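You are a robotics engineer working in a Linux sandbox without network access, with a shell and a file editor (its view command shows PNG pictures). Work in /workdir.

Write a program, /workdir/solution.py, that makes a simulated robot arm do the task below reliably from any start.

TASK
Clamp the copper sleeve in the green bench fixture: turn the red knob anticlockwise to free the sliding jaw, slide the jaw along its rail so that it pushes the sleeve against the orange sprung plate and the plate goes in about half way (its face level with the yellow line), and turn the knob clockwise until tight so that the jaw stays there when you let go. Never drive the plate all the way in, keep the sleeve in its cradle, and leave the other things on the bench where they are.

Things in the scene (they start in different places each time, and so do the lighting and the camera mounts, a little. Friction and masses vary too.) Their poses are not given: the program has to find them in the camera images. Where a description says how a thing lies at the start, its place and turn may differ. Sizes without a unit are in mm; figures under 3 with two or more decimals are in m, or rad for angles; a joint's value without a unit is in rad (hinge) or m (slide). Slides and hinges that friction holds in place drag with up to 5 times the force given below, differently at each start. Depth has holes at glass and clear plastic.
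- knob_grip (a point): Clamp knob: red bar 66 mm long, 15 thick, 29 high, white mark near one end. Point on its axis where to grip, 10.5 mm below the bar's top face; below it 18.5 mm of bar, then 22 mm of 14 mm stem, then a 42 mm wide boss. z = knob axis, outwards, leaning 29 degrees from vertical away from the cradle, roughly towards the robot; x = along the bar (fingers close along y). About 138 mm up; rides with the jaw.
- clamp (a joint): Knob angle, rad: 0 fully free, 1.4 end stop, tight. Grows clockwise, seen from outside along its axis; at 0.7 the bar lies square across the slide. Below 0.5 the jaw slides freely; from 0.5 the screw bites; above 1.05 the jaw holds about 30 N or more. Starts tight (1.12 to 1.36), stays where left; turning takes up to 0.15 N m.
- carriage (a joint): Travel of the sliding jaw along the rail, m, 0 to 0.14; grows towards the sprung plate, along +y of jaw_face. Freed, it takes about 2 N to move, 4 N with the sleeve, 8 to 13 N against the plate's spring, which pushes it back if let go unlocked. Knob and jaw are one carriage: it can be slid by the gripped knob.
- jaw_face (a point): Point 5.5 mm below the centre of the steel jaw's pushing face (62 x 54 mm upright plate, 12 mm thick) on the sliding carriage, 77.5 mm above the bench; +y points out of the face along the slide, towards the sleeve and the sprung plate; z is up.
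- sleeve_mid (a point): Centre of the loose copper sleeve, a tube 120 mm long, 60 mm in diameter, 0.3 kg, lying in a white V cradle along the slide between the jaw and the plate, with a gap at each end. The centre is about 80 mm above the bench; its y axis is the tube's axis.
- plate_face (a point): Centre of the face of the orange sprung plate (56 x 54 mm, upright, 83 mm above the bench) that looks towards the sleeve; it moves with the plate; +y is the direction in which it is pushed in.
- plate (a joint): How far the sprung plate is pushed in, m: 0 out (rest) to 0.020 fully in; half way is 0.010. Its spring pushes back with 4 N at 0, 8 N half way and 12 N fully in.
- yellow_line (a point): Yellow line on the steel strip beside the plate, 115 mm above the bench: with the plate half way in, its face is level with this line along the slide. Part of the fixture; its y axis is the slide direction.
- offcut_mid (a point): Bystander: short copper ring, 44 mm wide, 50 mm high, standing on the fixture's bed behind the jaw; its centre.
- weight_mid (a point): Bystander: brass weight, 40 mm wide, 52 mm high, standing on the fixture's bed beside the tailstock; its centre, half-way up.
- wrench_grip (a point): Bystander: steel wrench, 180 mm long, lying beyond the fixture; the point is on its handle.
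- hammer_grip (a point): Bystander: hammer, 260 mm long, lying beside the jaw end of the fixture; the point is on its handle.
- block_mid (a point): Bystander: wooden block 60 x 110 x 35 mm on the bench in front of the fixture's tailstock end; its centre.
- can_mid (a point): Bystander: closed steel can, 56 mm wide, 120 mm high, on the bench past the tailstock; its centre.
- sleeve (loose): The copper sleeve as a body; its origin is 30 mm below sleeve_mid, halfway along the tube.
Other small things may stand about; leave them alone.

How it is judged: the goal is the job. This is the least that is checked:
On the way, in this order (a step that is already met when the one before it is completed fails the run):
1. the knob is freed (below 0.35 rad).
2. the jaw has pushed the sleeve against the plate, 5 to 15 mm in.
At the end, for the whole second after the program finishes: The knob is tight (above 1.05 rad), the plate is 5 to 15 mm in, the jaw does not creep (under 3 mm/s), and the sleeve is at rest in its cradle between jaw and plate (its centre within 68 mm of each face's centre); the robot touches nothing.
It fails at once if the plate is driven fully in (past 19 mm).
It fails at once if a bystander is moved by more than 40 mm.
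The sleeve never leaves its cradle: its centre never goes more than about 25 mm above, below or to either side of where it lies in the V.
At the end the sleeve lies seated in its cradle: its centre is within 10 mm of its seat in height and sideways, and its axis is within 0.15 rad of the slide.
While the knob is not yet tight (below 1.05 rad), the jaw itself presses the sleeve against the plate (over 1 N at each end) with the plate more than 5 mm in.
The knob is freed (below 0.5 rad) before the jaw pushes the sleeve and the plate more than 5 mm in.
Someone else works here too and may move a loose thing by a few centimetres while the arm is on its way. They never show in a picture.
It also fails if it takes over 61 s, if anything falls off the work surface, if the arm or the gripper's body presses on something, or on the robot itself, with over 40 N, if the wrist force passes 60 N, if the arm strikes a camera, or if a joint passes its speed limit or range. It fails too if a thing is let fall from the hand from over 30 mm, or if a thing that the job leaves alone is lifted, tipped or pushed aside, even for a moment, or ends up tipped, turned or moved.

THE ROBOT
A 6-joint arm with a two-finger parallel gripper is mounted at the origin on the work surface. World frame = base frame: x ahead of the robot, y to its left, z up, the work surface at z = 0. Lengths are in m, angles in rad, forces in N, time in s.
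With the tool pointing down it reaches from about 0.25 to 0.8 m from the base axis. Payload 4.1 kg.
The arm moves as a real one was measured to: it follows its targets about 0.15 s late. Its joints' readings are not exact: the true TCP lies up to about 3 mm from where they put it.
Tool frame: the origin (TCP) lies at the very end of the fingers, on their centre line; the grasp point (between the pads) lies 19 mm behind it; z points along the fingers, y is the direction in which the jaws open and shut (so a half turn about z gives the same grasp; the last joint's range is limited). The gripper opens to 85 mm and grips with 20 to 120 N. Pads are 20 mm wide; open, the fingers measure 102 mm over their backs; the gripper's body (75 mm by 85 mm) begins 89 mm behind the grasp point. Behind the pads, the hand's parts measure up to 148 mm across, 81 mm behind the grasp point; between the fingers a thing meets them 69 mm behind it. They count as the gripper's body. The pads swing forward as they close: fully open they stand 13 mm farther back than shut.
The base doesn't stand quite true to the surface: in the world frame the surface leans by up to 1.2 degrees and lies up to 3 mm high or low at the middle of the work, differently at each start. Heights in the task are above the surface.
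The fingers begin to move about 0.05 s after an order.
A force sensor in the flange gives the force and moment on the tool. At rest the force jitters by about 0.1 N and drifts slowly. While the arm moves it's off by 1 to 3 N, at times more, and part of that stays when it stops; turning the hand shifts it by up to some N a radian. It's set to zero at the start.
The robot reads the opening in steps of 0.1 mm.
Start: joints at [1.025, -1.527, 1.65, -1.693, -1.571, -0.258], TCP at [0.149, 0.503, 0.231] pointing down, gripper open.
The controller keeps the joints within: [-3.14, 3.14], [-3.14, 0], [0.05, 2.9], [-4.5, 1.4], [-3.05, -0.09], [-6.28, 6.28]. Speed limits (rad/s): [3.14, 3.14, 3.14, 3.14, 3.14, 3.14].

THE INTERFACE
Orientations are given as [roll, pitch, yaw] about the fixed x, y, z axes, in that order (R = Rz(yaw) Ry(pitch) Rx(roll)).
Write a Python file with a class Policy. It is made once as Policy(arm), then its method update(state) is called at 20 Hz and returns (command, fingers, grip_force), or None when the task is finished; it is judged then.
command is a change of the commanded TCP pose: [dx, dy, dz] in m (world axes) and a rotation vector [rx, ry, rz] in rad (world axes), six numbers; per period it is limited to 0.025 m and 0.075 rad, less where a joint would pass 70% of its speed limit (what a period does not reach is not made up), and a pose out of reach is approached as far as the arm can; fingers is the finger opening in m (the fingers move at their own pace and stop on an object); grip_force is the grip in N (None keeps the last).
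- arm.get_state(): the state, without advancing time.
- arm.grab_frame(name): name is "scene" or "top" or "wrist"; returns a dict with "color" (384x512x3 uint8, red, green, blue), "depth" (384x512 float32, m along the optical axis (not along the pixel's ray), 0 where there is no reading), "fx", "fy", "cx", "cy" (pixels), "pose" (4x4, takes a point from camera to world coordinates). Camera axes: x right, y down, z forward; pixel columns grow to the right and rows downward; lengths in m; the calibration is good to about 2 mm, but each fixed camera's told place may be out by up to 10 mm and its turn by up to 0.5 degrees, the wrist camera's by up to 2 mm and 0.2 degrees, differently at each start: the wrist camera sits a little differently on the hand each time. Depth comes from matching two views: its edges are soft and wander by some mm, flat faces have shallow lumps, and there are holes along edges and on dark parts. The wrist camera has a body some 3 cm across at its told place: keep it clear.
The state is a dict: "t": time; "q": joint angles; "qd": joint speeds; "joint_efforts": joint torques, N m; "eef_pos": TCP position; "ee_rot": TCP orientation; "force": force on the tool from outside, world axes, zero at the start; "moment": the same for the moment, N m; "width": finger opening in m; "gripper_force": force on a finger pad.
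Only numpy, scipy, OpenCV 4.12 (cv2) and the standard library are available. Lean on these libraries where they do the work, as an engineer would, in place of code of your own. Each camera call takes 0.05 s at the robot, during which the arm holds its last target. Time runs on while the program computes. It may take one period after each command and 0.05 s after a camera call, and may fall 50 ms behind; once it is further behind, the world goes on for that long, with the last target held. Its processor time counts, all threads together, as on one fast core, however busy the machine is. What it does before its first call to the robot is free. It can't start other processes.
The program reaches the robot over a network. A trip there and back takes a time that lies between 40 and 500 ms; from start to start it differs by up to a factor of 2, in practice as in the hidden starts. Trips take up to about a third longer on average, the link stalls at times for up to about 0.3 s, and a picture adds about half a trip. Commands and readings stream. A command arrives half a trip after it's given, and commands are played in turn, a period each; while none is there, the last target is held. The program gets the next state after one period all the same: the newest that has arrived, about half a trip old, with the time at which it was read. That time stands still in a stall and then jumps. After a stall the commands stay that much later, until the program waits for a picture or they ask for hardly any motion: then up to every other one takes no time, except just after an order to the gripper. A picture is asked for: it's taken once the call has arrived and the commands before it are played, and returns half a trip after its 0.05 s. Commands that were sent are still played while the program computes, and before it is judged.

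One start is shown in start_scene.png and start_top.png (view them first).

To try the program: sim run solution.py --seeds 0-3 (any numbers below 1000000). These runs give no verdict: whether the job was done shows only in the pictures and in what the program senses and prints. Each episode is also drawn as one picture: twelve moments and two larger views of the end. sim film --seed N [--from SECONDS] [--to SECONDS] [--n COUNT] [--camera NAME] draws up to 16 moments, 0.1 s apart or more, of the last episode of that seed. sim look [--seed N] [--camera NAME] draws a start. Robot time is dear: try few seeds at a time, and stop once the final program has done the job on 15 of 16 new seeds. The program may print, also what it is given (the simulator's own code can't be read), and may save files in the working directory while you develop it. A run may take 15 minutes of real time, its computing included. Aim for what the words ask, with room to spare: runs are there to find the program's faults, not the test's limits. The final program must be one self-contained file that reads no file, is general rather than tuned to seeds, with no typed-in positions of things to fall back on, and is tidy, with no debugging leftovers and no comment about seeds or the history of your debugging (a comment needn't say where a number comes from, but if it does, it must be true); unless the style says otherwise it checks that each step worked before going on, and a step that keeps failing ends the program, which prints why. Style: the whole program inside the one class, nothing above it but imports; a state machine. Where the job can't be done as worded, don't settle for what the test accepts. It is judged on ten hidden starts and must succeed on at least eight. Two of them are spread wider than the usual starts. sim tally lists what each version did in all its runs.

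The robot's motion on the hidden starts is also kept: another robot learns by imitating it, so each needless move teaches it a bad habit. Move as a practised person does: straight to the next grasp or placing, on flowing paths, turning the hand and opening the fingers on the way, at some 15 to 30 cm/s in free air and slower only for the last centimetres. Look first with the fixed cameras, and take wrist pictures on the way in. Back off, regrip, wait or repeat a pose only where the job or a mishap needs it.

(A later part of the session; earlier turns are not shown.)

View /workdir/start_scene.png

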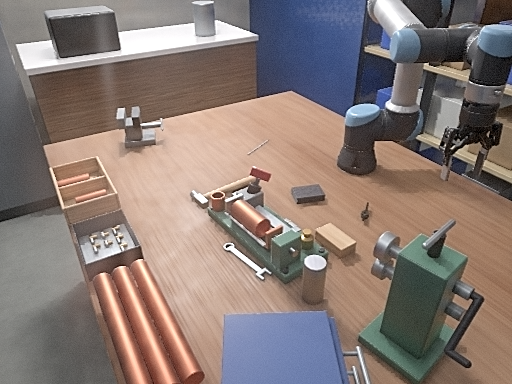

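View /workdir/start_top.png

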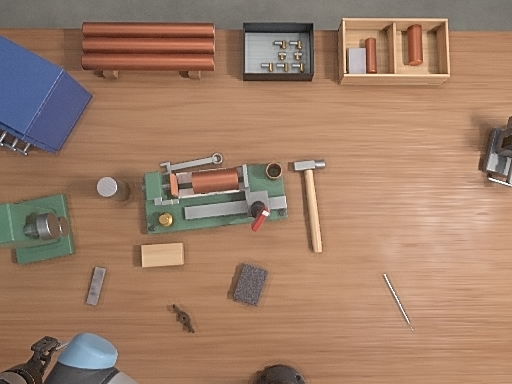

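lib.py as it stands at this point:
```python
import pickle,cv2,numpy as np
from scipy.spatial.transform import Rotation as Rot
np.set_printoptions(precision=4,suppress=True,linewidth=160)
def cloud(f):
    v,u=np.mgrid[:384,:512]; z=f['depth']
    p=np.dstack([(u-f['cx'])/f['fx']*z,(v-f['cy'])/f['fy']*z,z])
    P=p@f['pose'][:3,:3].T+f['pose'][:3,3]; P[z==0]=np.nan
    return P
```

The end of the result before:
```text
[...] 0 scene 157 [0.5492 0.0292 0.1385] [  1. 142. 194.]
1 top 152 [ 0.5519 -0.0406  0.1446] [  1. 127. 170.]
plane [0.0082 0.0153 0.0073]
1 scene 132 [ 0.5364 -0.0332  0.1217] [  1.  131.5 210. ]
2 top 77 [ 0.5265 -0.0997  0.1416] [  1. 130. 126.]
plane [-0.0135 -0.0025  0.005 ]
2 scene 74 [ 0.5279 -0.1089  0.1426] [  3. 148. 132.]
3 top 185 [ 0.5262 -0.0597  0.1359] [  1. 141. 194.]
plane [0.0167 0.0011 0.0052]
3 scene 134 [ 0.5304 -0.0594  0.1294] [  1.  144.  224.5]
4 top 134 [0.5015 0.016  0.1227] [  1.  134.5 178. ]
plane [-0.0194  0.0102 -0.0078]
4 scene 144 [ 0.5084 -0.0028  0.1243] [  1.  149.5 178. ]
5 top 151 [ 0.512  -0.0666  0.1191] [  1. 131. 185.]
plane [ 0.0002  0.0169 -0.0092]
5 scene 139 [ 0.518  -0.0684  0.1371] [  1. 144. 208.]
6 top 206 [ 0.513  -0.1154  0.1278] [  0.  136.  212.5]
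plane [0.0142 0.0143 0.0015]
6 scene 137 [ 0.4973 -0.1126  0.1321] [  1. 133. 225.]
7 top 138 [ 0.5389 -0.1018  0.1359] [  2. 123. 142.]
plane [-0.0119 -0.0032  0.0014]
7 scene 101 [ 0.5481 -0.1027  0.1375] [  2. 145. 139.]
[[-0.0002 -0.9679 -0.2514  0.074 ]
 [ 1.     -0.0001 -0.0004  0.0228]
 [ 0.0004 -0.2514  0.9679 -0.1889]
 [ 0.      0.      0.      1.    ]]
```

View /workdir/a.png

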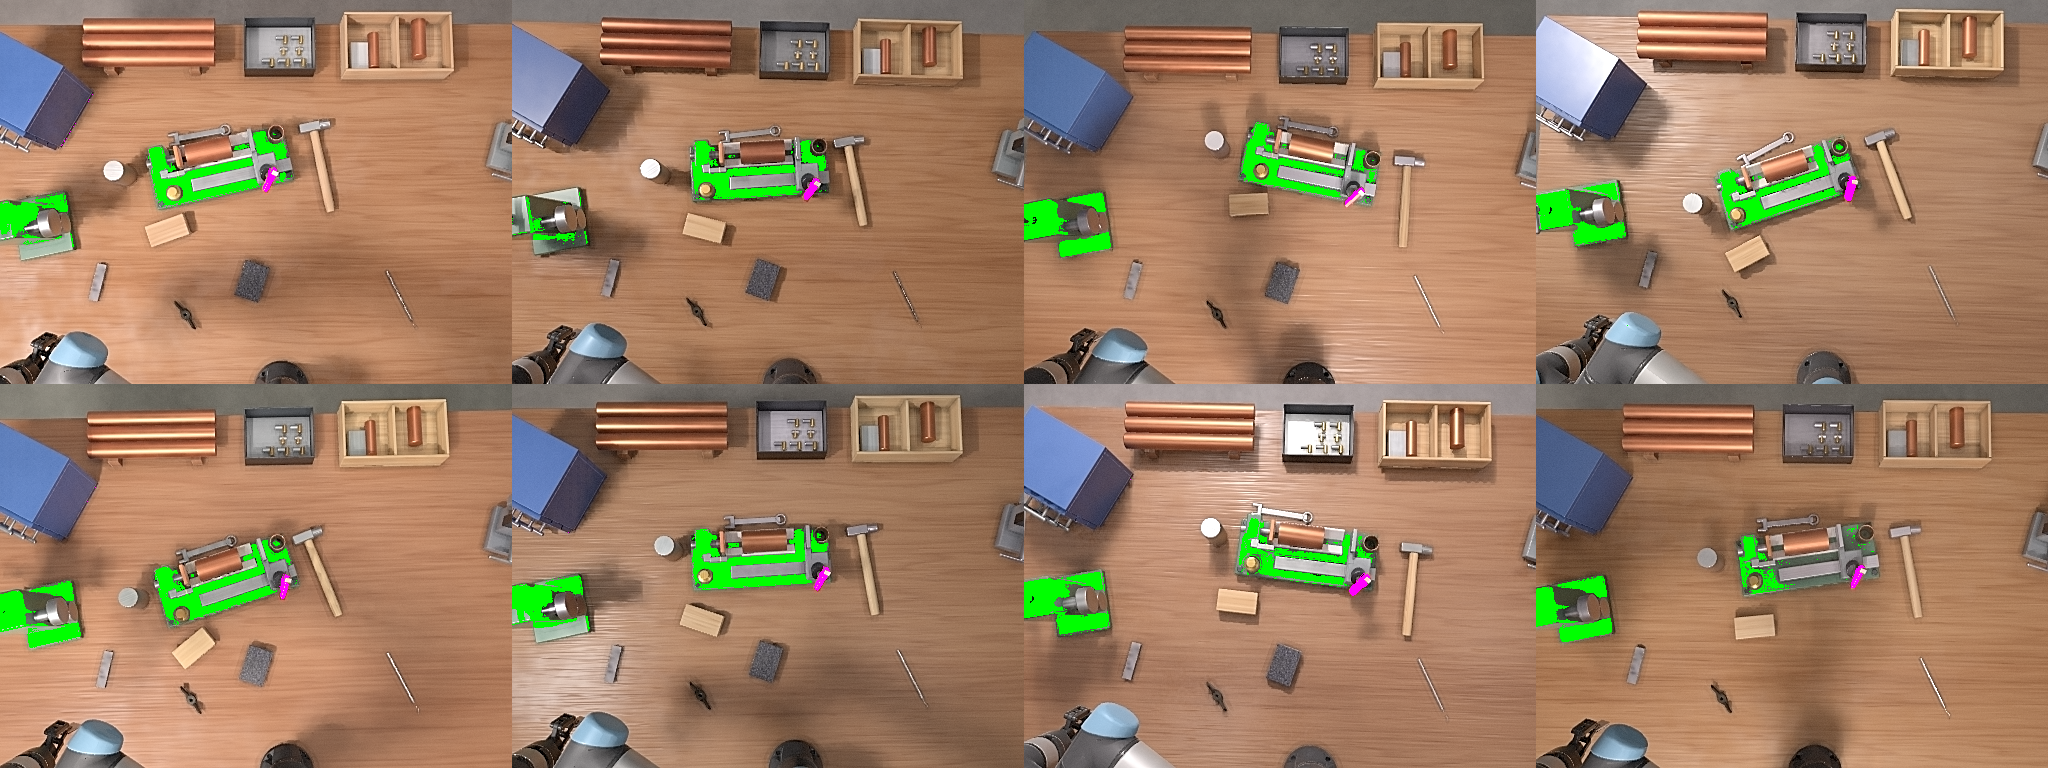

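```bash
cd /workdir; mkdir -p wd; cat > cap2.py <<'E'
import numpy as np, pickle, os, cv2
from scipy.spatial.transform import Rotation as Rot
def cloud(f):
    v,u=np.mgrid[:384,:512]; z=f['depth']
    p=np.dstack([(u-f['cx'])/f['fx']*z,(v-f['cy'])/f['fy']*z,z])
    P=p@f['pose'][:3,:3].T+f['pose'][:3,3]; P[z==0]=np.nan
    return P
class Policy:
    def __init__(s, arm):
        s.arm=arm; s.g=None
    def update(s, st):
        s.st=st
        if s.g is None: s.g=s.run()
        return next(s.g,None)
    def go(s,p,R,T,w=0.05):
        n=int(T*20);p0=s.p.copy();rv=(R*s.R.inv()).as_rotvec();a=0
        for i in range(1,n+1):
            x=i/n;b=x*x*(3-2*x)
            yield np.r_[(p-p0)*(b-a),rv*(b-a)],w,40
            a=b
        s.p=p;s.R=R
    def run(s):
        s.p=s.st['eef_pos'].copy();s.R=Rot.from_euler('xyz',s.st['ee_rot'])
        f=s.arm.grab_frame('top');D={'top':f,'w':[]}
        P=cloud(f);h,sa,v=cv2.cvtColor(f['color'],cv2.COLOR_RGB2HSV).astype(int).transpose(2,0,1)
        red=((h<4)|(h>170))&(sa>90)&(v>60)&(P[...,2]>.09)&(P[...,2]<.19)
        k=np.nanmedian(P[red],0);k[2]=.138
        c=f['color'].astype(int)
        g=(c[...,1]>c[...,0]+3)&(c[...,1]>c[...,2])&(np.linalg.norm(P-k,axis=2)<.36)&(P[...,2]<.06)
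        box=cv2.boxPoints(cv2.minAreaRect(P[g][:,:2].astype('f4')))
        e=max([box[1]-box[0],box[2]-box[1]],key=np.linalg.norm);e=e/np.linalg.norm(e)
        if e@(box.mean(0)-k[:2])<0:e=-e
        y=np.r_[e,0];z=np.array([0,0,1.]);x=np.cross(y,z)
        F=Rot.from_matrix(np.c_[x,y,z]);print(k,y)
        ax=F.apply([-np.sin(.5),0,np.cos(.5)])
        def tool(a): return F*Rot.from_euler('y',-.5)*Rot.from_euler('z',.7-a)*Rot.from_euler('x',np.pi)
        for p,R,T in [(k+ax*.12+y*.10,tool(1.0),3.5),(k+ax*.10+y*.04,tool(1.2),1),(k+ax*.07,tool(1.24),1),(k+ax*.04+y*.05,tool(.25),1.5)]:
            yield from s.go(p,R,T)
            for i in range(4): yield np.zeros(6),.05,40
            w=s.arm.grab_frame('wrist');w['state']=s.arm.get_state();D['w'].append(w)
        D['F']=F.as_matrix();D['k']=k
        pickle.dump(D,open('/workdir/wd/s%d.pkl'%len(os.listdir('/workdir/wd')),'wb'))
E
sim run cap2.py --seeds 0-2; cat > v2.py <<'E'
from lib import *
import sys
D=pickle.load(open(f'wd/s{sys.argv[1]}.pkl','rb'))
im=[cv2.resize(w['color'][...,::-1],None,fx=2,fy=2,interpolation=cv2.INTER_CUBIC) for w in D['w']]
cv2.imwrite('a.png',np.vstack([np.hstack(im[:2]),np.hstack(im[2:])]))
im=[cv2.resize(cv2.applyColorMap(np.clip(np.nan_to_num(cloud(w)[...,2],nan=-1)/.17*255,0,255).astype('u1'),cv2.COLORMAP_TURBO),None,fx=2,fy=2,interpolation=0) for w in D['w']]
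cv2.imwrite('b.png',np.vstack([np.hstack(im[:2]),np.hstack(im[2:])]))
E
python3 v2.py 0; ls pics
```

View /workdir/a.png

View /workdir/b.png

```text
seed 0: ran (10.3 s)
  peaks (forces smoothed over 0.04 s; joint_speed as a share of its limit): {'wrist_N': 0.34, 'joint_speed': 0.27}
  printed:
    [0.56759836 0.03201601 0.138     ] [-0.20768541  0.9781957   0.        ]
seed 1: ran (10.09 s)
  peaks (forces smoothed over 0.04 s; joint_speed as a share of its limit): {'wrist_N': 0.34, 'joint_speed': 0.26}
  printed:
    [0.50224852 0.01609808 0.138     ] [-0.299511   0.9540928  0.       ]
seed 2: ran (10.13 s)
  peaks (forces smoothed over 0.04 s; joint_speed as a share of its limit): {'wrist_N': 0.34, 'joint_speed': 0.27}
  printed:
    [ 0.55184555 -0.04029351  0.138     ] [-0.11828259  0.99297994  0.        ]
seed 0 drawn, picture: /workdir/pics/film_11_0.png
seed 1 drawn, picture: /workdir/pics/film_11_1.png
seed 2 drawn, picture: /workdir/pics/film_11_2.png
3 run
film_11_0.png
film_11_1.png
film_11_2.png
```

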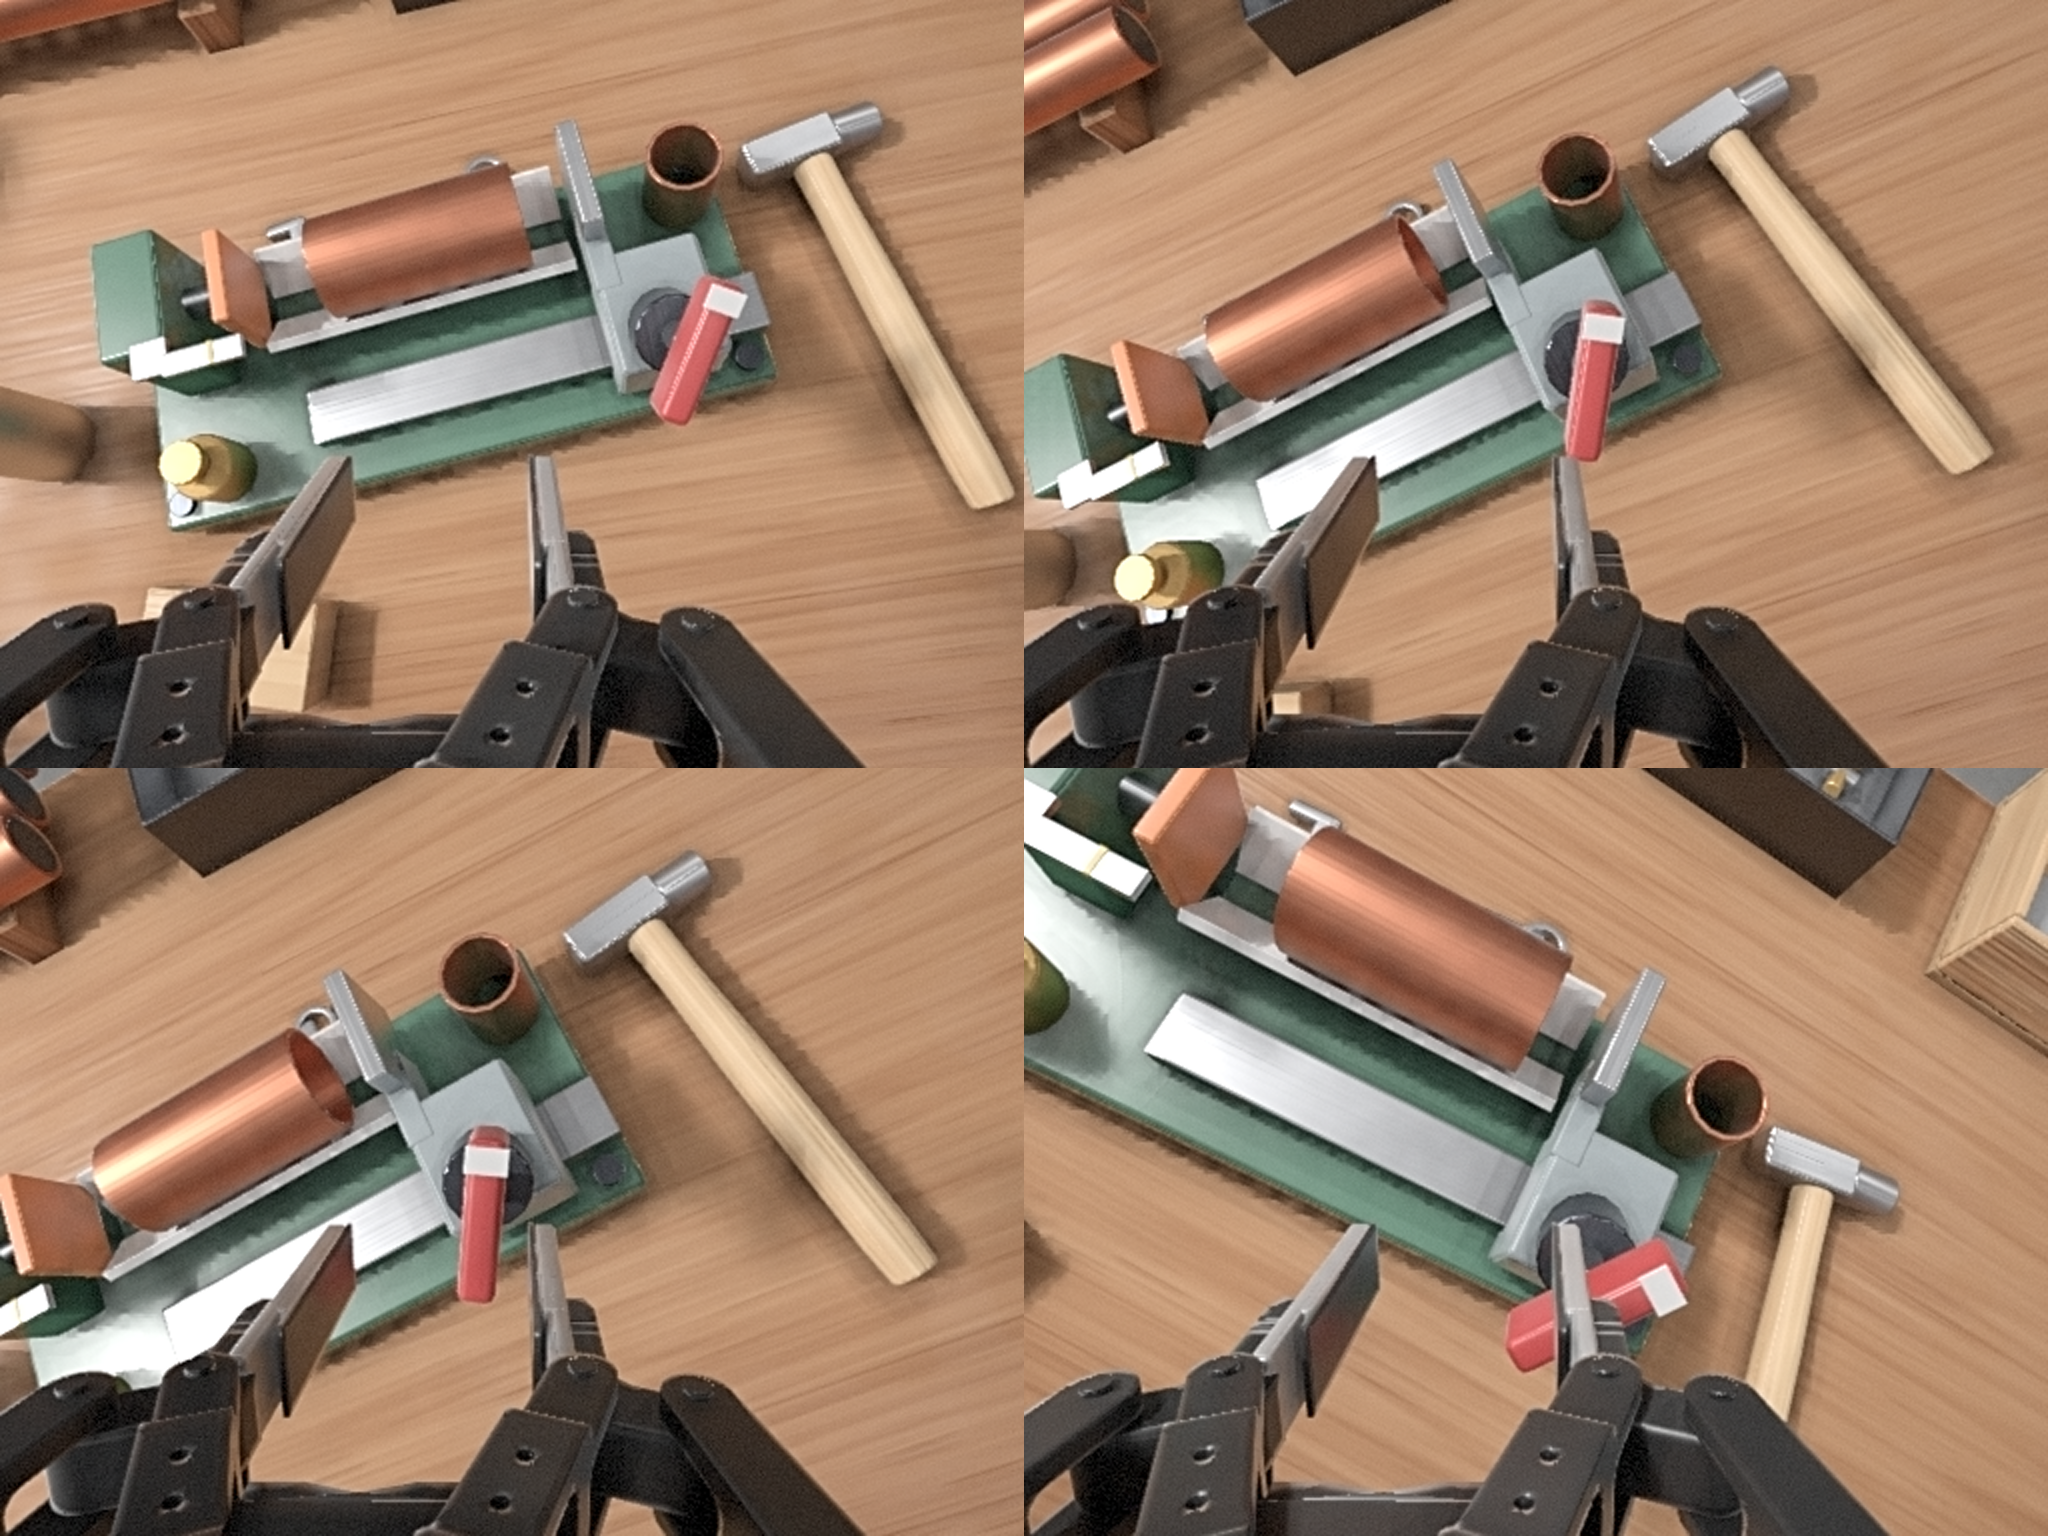

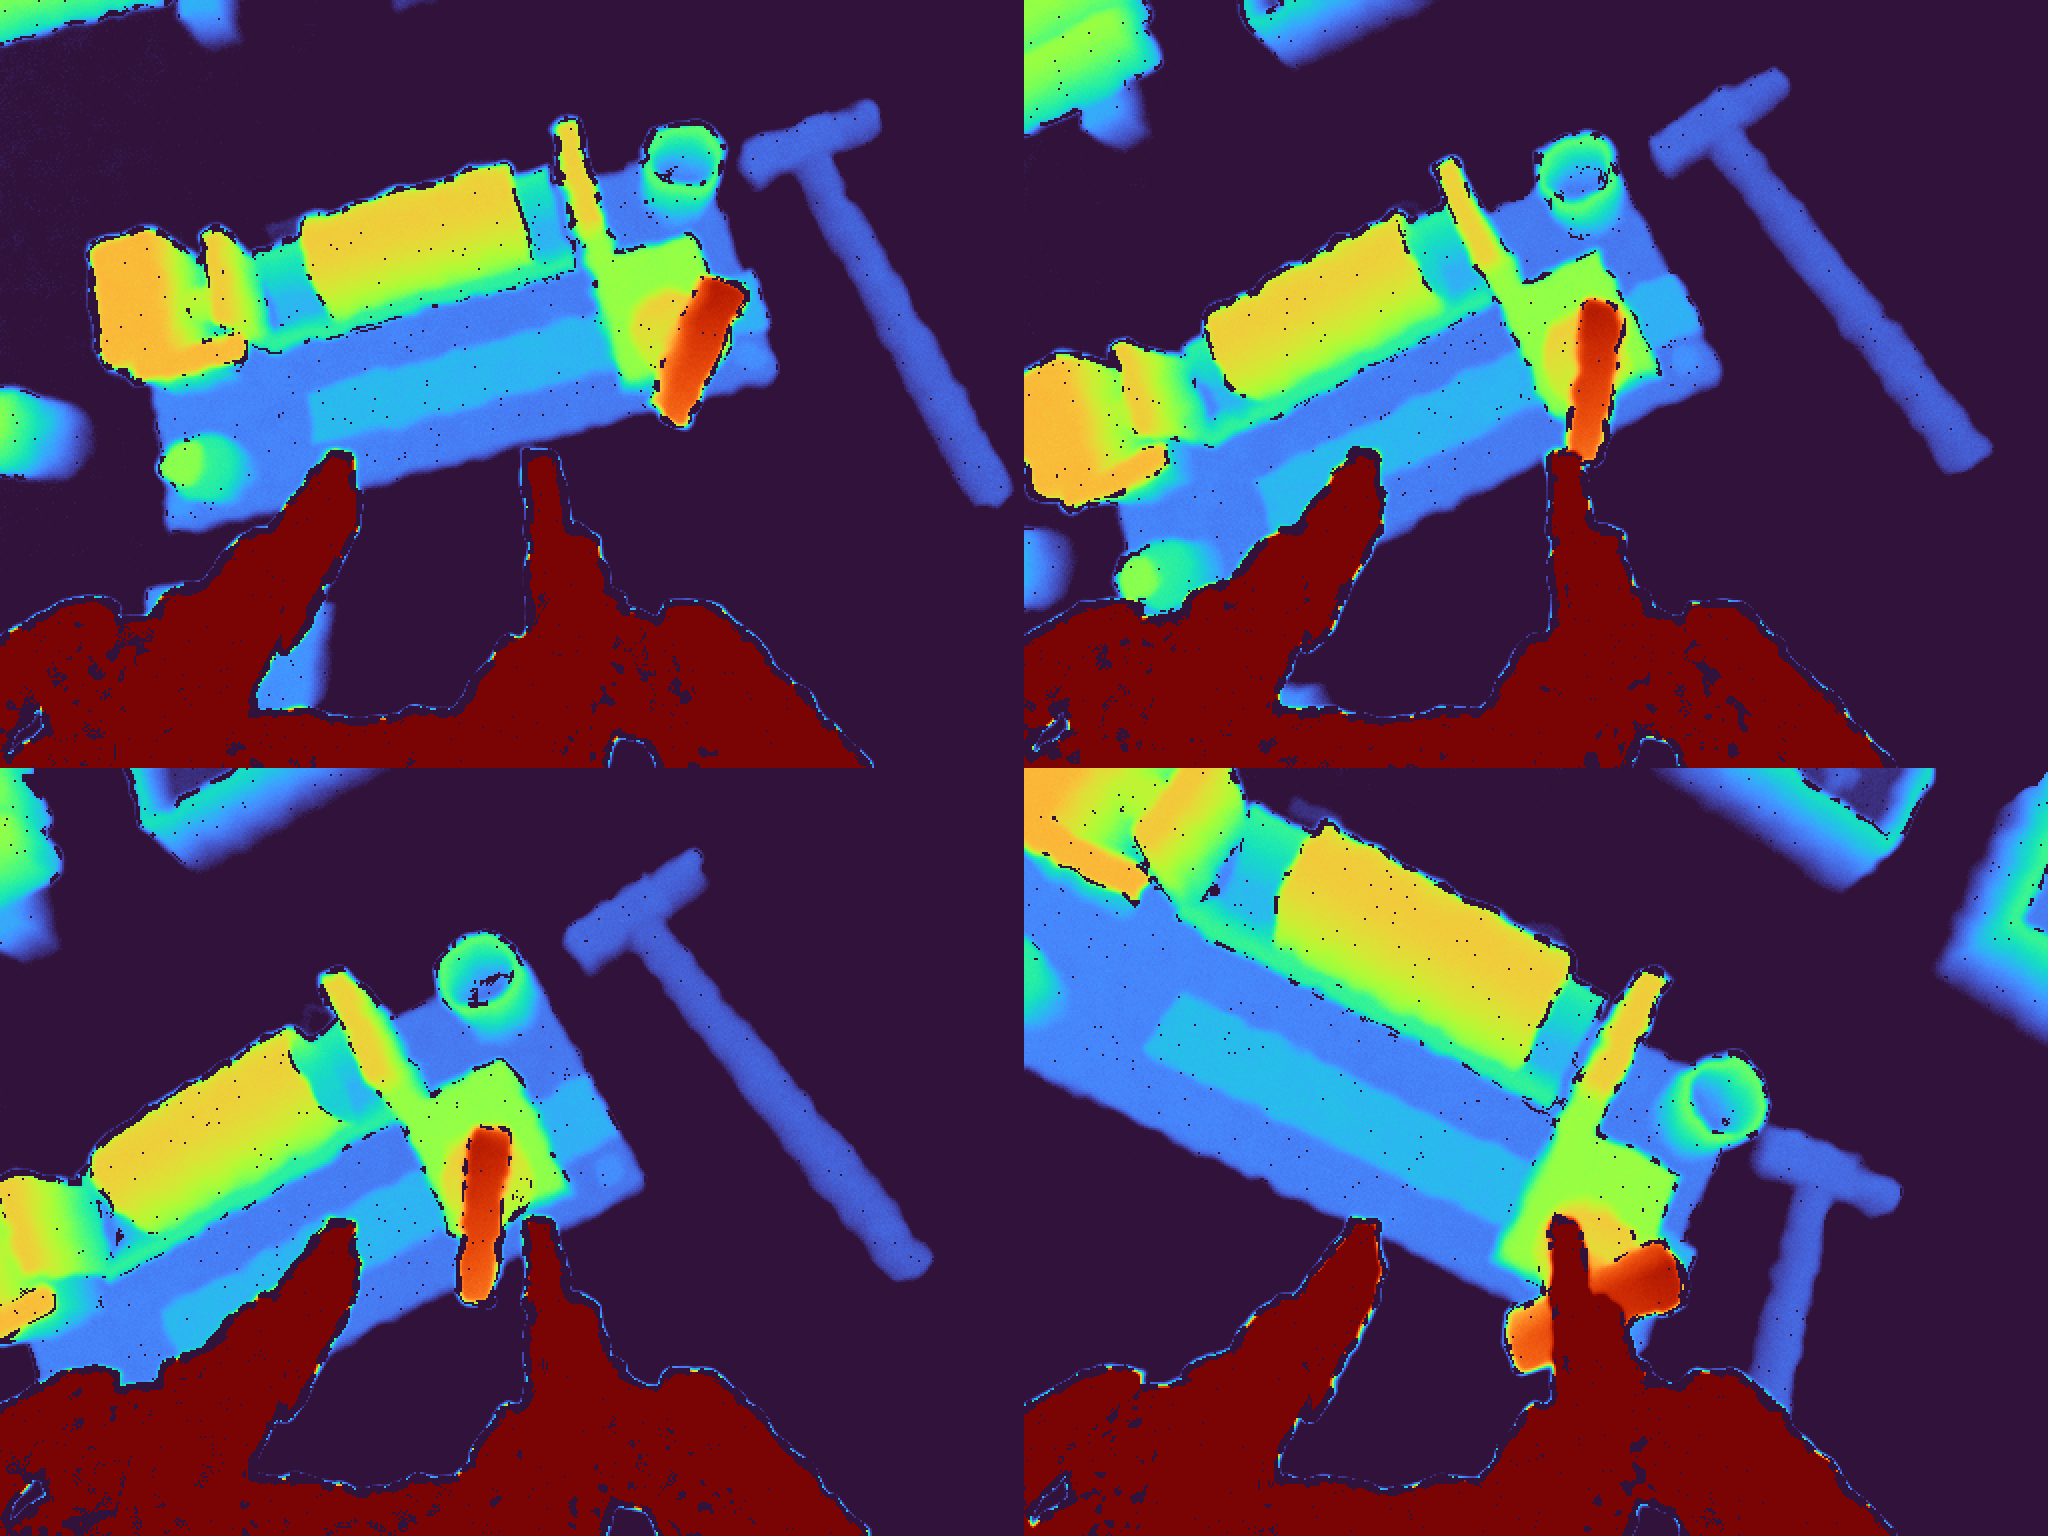

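```bash
cd /workdir; cat >> lib.py <<'E'
def plane(P,sel,tol=(.008,.004,.002,.002),c=None):
    Q=P[sel];A=np.c_[Q[:,:2],np.ones(len(Q))];m=np.ones(len(Q),bool)
    for t in tol:
        c=np.linalg.lstsq(A[m],Q[m,2])[0];m=abs(A@c-Q[:,2])<t
    return c,np.std((A@c-Q[:,2])[m])
def rectify(f,o,ex,ey,xs,ys,img=None):
    G=o+xs[:,None,None]*ex+ys[None,:,None]*ey
    c=(G-f['pose'][:3,3])@f['pose'][:3,:3]
    u=(c[...,0]/c[...,2]*f['fx']+f['cx']).astype('f4');v=(c[...,1]/c[...,2]*f['fy']+f['cy']).astype('f4')
    return cv2.remap(f['color'] if img is None else img,u,v,cv2.INTER_CUBIC)
E
cat > t2.py <<'E'
from lib import *
rows=[]
for k in range(3):
    D=pickle.load(open(f'wd/s{k}.pkl','rb'));F=D['F'];K=D['k']
    for i,w in enumerate(D['w']):
        P=cloud(w);c,s=plane(P,abs(P[...,2])<.015)
        n=np.r_[-c[:2],1];n/=np.linalg.norm(n)
        H=(P[...,2]-P[...,0]*c[0]-P[...,1]*c[1]-c[2])
        st=w['state'];T=np.eye(4);T[:3,:3]=Rot.from_euler('xyz',st['ee_rot']).as_matrix();T[:3,3]=st['eef_pos']
        hist,e=np.histogram(H[np.isfinite(H)],np.arange(.005,.125,.001))
        pk=[round(e[j]*1000+.5,1) for j in range(1,len(hist)-1) if hist[j]>max(hist[j-1],hist[j+1],350)]
        print(k,i,c[:2],c@[.55,0,1],s,pk,(np.linalg.inv(T)@w['pose'])[:3,3],st['force'])
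        if i==0:
            ey=F[:,1]-n*(n@F[:,1]);ey/=np.linalg.norm(ey);ex=np.cross(ey,n)
            o=np.r_[K[:2],c@np.r_[K[:2],1]]
            xs=np.arange(.18,-.05,-.0005);ys=np.arange(.34,-.08,-.0005)
            rows.append(np.hstack([rectify(w,o+n*h,ex,ey,xs,ys) for h in(.11,.034)]))
cv2.imwrite('a.png',np.vstack(rows)[...,::-1])
E
python3 t2.py
```

View /workdir/a.png

View /workdir/pics/film_11_0.png

```text
0 0 [0.0036 0.0084] -0.004172954403172471 0.0008492716648723281 [np.float64(11.5), np.float64(24.5), np.float64(30.5), np.float64(35.5), np.float64(45.5), np.float64(65.5), np.float64(86.5), np.float64(109.5), np.float64(115.5)] [ 0.0738  0.0226 -0.1889] [-2.2084 -0.711  -0.2662]
0 1 [0.0028 0.0083] -0.004555486006627154 0.0008367326811297998 [np.float64(9.5), np.float64(24.5), np.float64(30.5), np.float64(45.5), np.float64(66.5), np.float64(75.5), np.float64(83.5), np.float64(86.5), np.float64(109.5), np.float64(115.5)] [ 0.0738  0.0225 -0.1889] [-2.8333 -0.3033 -0.1906]
0 2 [0.0025 0.0083] -0.004664302631455407 0.0008177871468949618 [np.float64(9.5), np.float64(15.5), np.float64(25.5), np.float64(30.5), np.float64(35.5), np.float64(45.5), np.float64(66.5), np.float64(86.5), np.float64(109.5)] [ 0.0739  0.0226 -0.189 ] [-2.4884 -0.6747 -0.2292]
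0 3 [0.0039 0.0085] -0.003401352758086911 0.0007971387936324349 [np.float64(8.5), np.float64(12.5), np.float64(16.5), np.float64(25.5), np.float64(30.5), np.float64(36.5), np.float64(38.5), np.float64(45.5), np.float64(49.5), np.float64(51.5), np.float64(53.5), np.float64(56.5), np.float64(62.5), np.float64(66.5), np.float64(86.5), np.float64(92.5), np.float64(99.5), np.float64(101.5), np.float64(109.5), np.float64(115.5)] [ 0.0739  0.023  -0.1889] [-1.2543 -1.5116  0.0265]
1 0 [-0.0171 -0.0057] 0.00034546515477200043 0.0008503328199173588 [np.float64(12.5), np.float64(16.5), np.float64(24.5), np.float64(29.5), np.float64(34.5), np.float64(44.5), np.float64(65.5), np.float64(85.5), np.float64(108.5), np.float64(114.5)] [ 0.0739  0.0226 -0.1888] [-6.9213  0.4428 -2.0416]
1 1 [-0.0175 -0.0056] 3.75664263344757e-05 0.0008396576929777261 [np.float64(9.5), np.float64(24.5), np.float64(30.5), np.float64(35.5), np.float64(44.5), np.float64(63.5), np.float64(66.5), np.float64(85.5), np.float64(103.5), np.float64(108.5), np.float64(114.5)] [ 0.0738  0.0225 -0.1889] [-7.1225  0.7395 -1.8695]
1 2 [-0.0173 -0.0057] -0.00013597748860701836 0.0008171984180711397 [np.float64(25.5), np.float64(29.5), np.float64(44.5), np.float64(66.5), np.float64(85.5), np.float64(109.5)] [ 0.0739  0.0226 -0.189 ] [-7.5631  0.907  -2.2244]
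1 3 [-0.0177 -0.0064] 0.00023079554910144726 0.0007960690795109326 [np.float64(9.5), np.float64(20.5), np.float64(25.5), np.float64(29.5), np.float64(34.5), np.float64(44.5), np.float64(52.5), np.float64(55.5), np.float64(61.5), np.float64(66.5), np.float64(85.5), np.float64(92.5), np.float64(96.5), np.float64(99.5), np.float64(101.5), np.float64(109.5), np.float64(114.5)] [ 0.0738  0.023  -0.1889] [-3.5391 -1.5345 -0.4696]
2 0 [0.0004 0.0083] 0.0026163121207121057 0.000841109253223604 [np.float64(8.5), np.float64(10.5), np.float64(14.5), np.float64(24.5), np.float64(29.5), np.float64(34.5), np.float64(44.5), np.float64(65.5), np.float64(85.5), np.float64(109.5), np.float64(114.5)] [ 0.0738  0.0226 -0.1889] [ 4.5957 -6.233   3.1527]
2 1 [0.0005 0.0082] 0.0022536217201764336 0.0008302181062658072 [np.float64(7.5), np.float64(24.5), np.float64(30.5), np.float64(35.5), np.float64(44.5), np.float64(66.5), np.float64(82.5), np.float64(85.5), np.float64(109.5), np.float64(114.5)] [ 0.0738  0.0225 -0.1889] [ 4.9053 -7.6618  3.1626]
2 2 [0.0004 0.0081] 0.0020773468554279926 0.0008099007451356643 [np.float64(24.5), np.float64(30.5), np.float64(35.5), np.float64(44.5), np.float64(66.5), np.float64(76.5), np.float64(85.5), np.float64(109.5)] [ 0.0738  0.0226 -0.189 ] [ 4.3813 -7.3402  3.1253]
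2 3 [-0.0017  0.0074] 0.003209785971215934 0.000790889608672198 [np.float64(9.5), np.float64(14.5), np.float64(16.5), np.float64(19.5), np.float64(25.5), np.float64(30.5), np.float64(34.5), np.float64(36.5), np.float64(44.5), np.float64(52.5), np.float64(56.5), np.float64(66.5), np.float64(85.5), np.float64(92.5), np.float64(100.5), np.float64(109.5), np.float64(114.5)] [ 0.0738  0.023  -0.1889] [ 3.3005 -2.371   2.8802]
```

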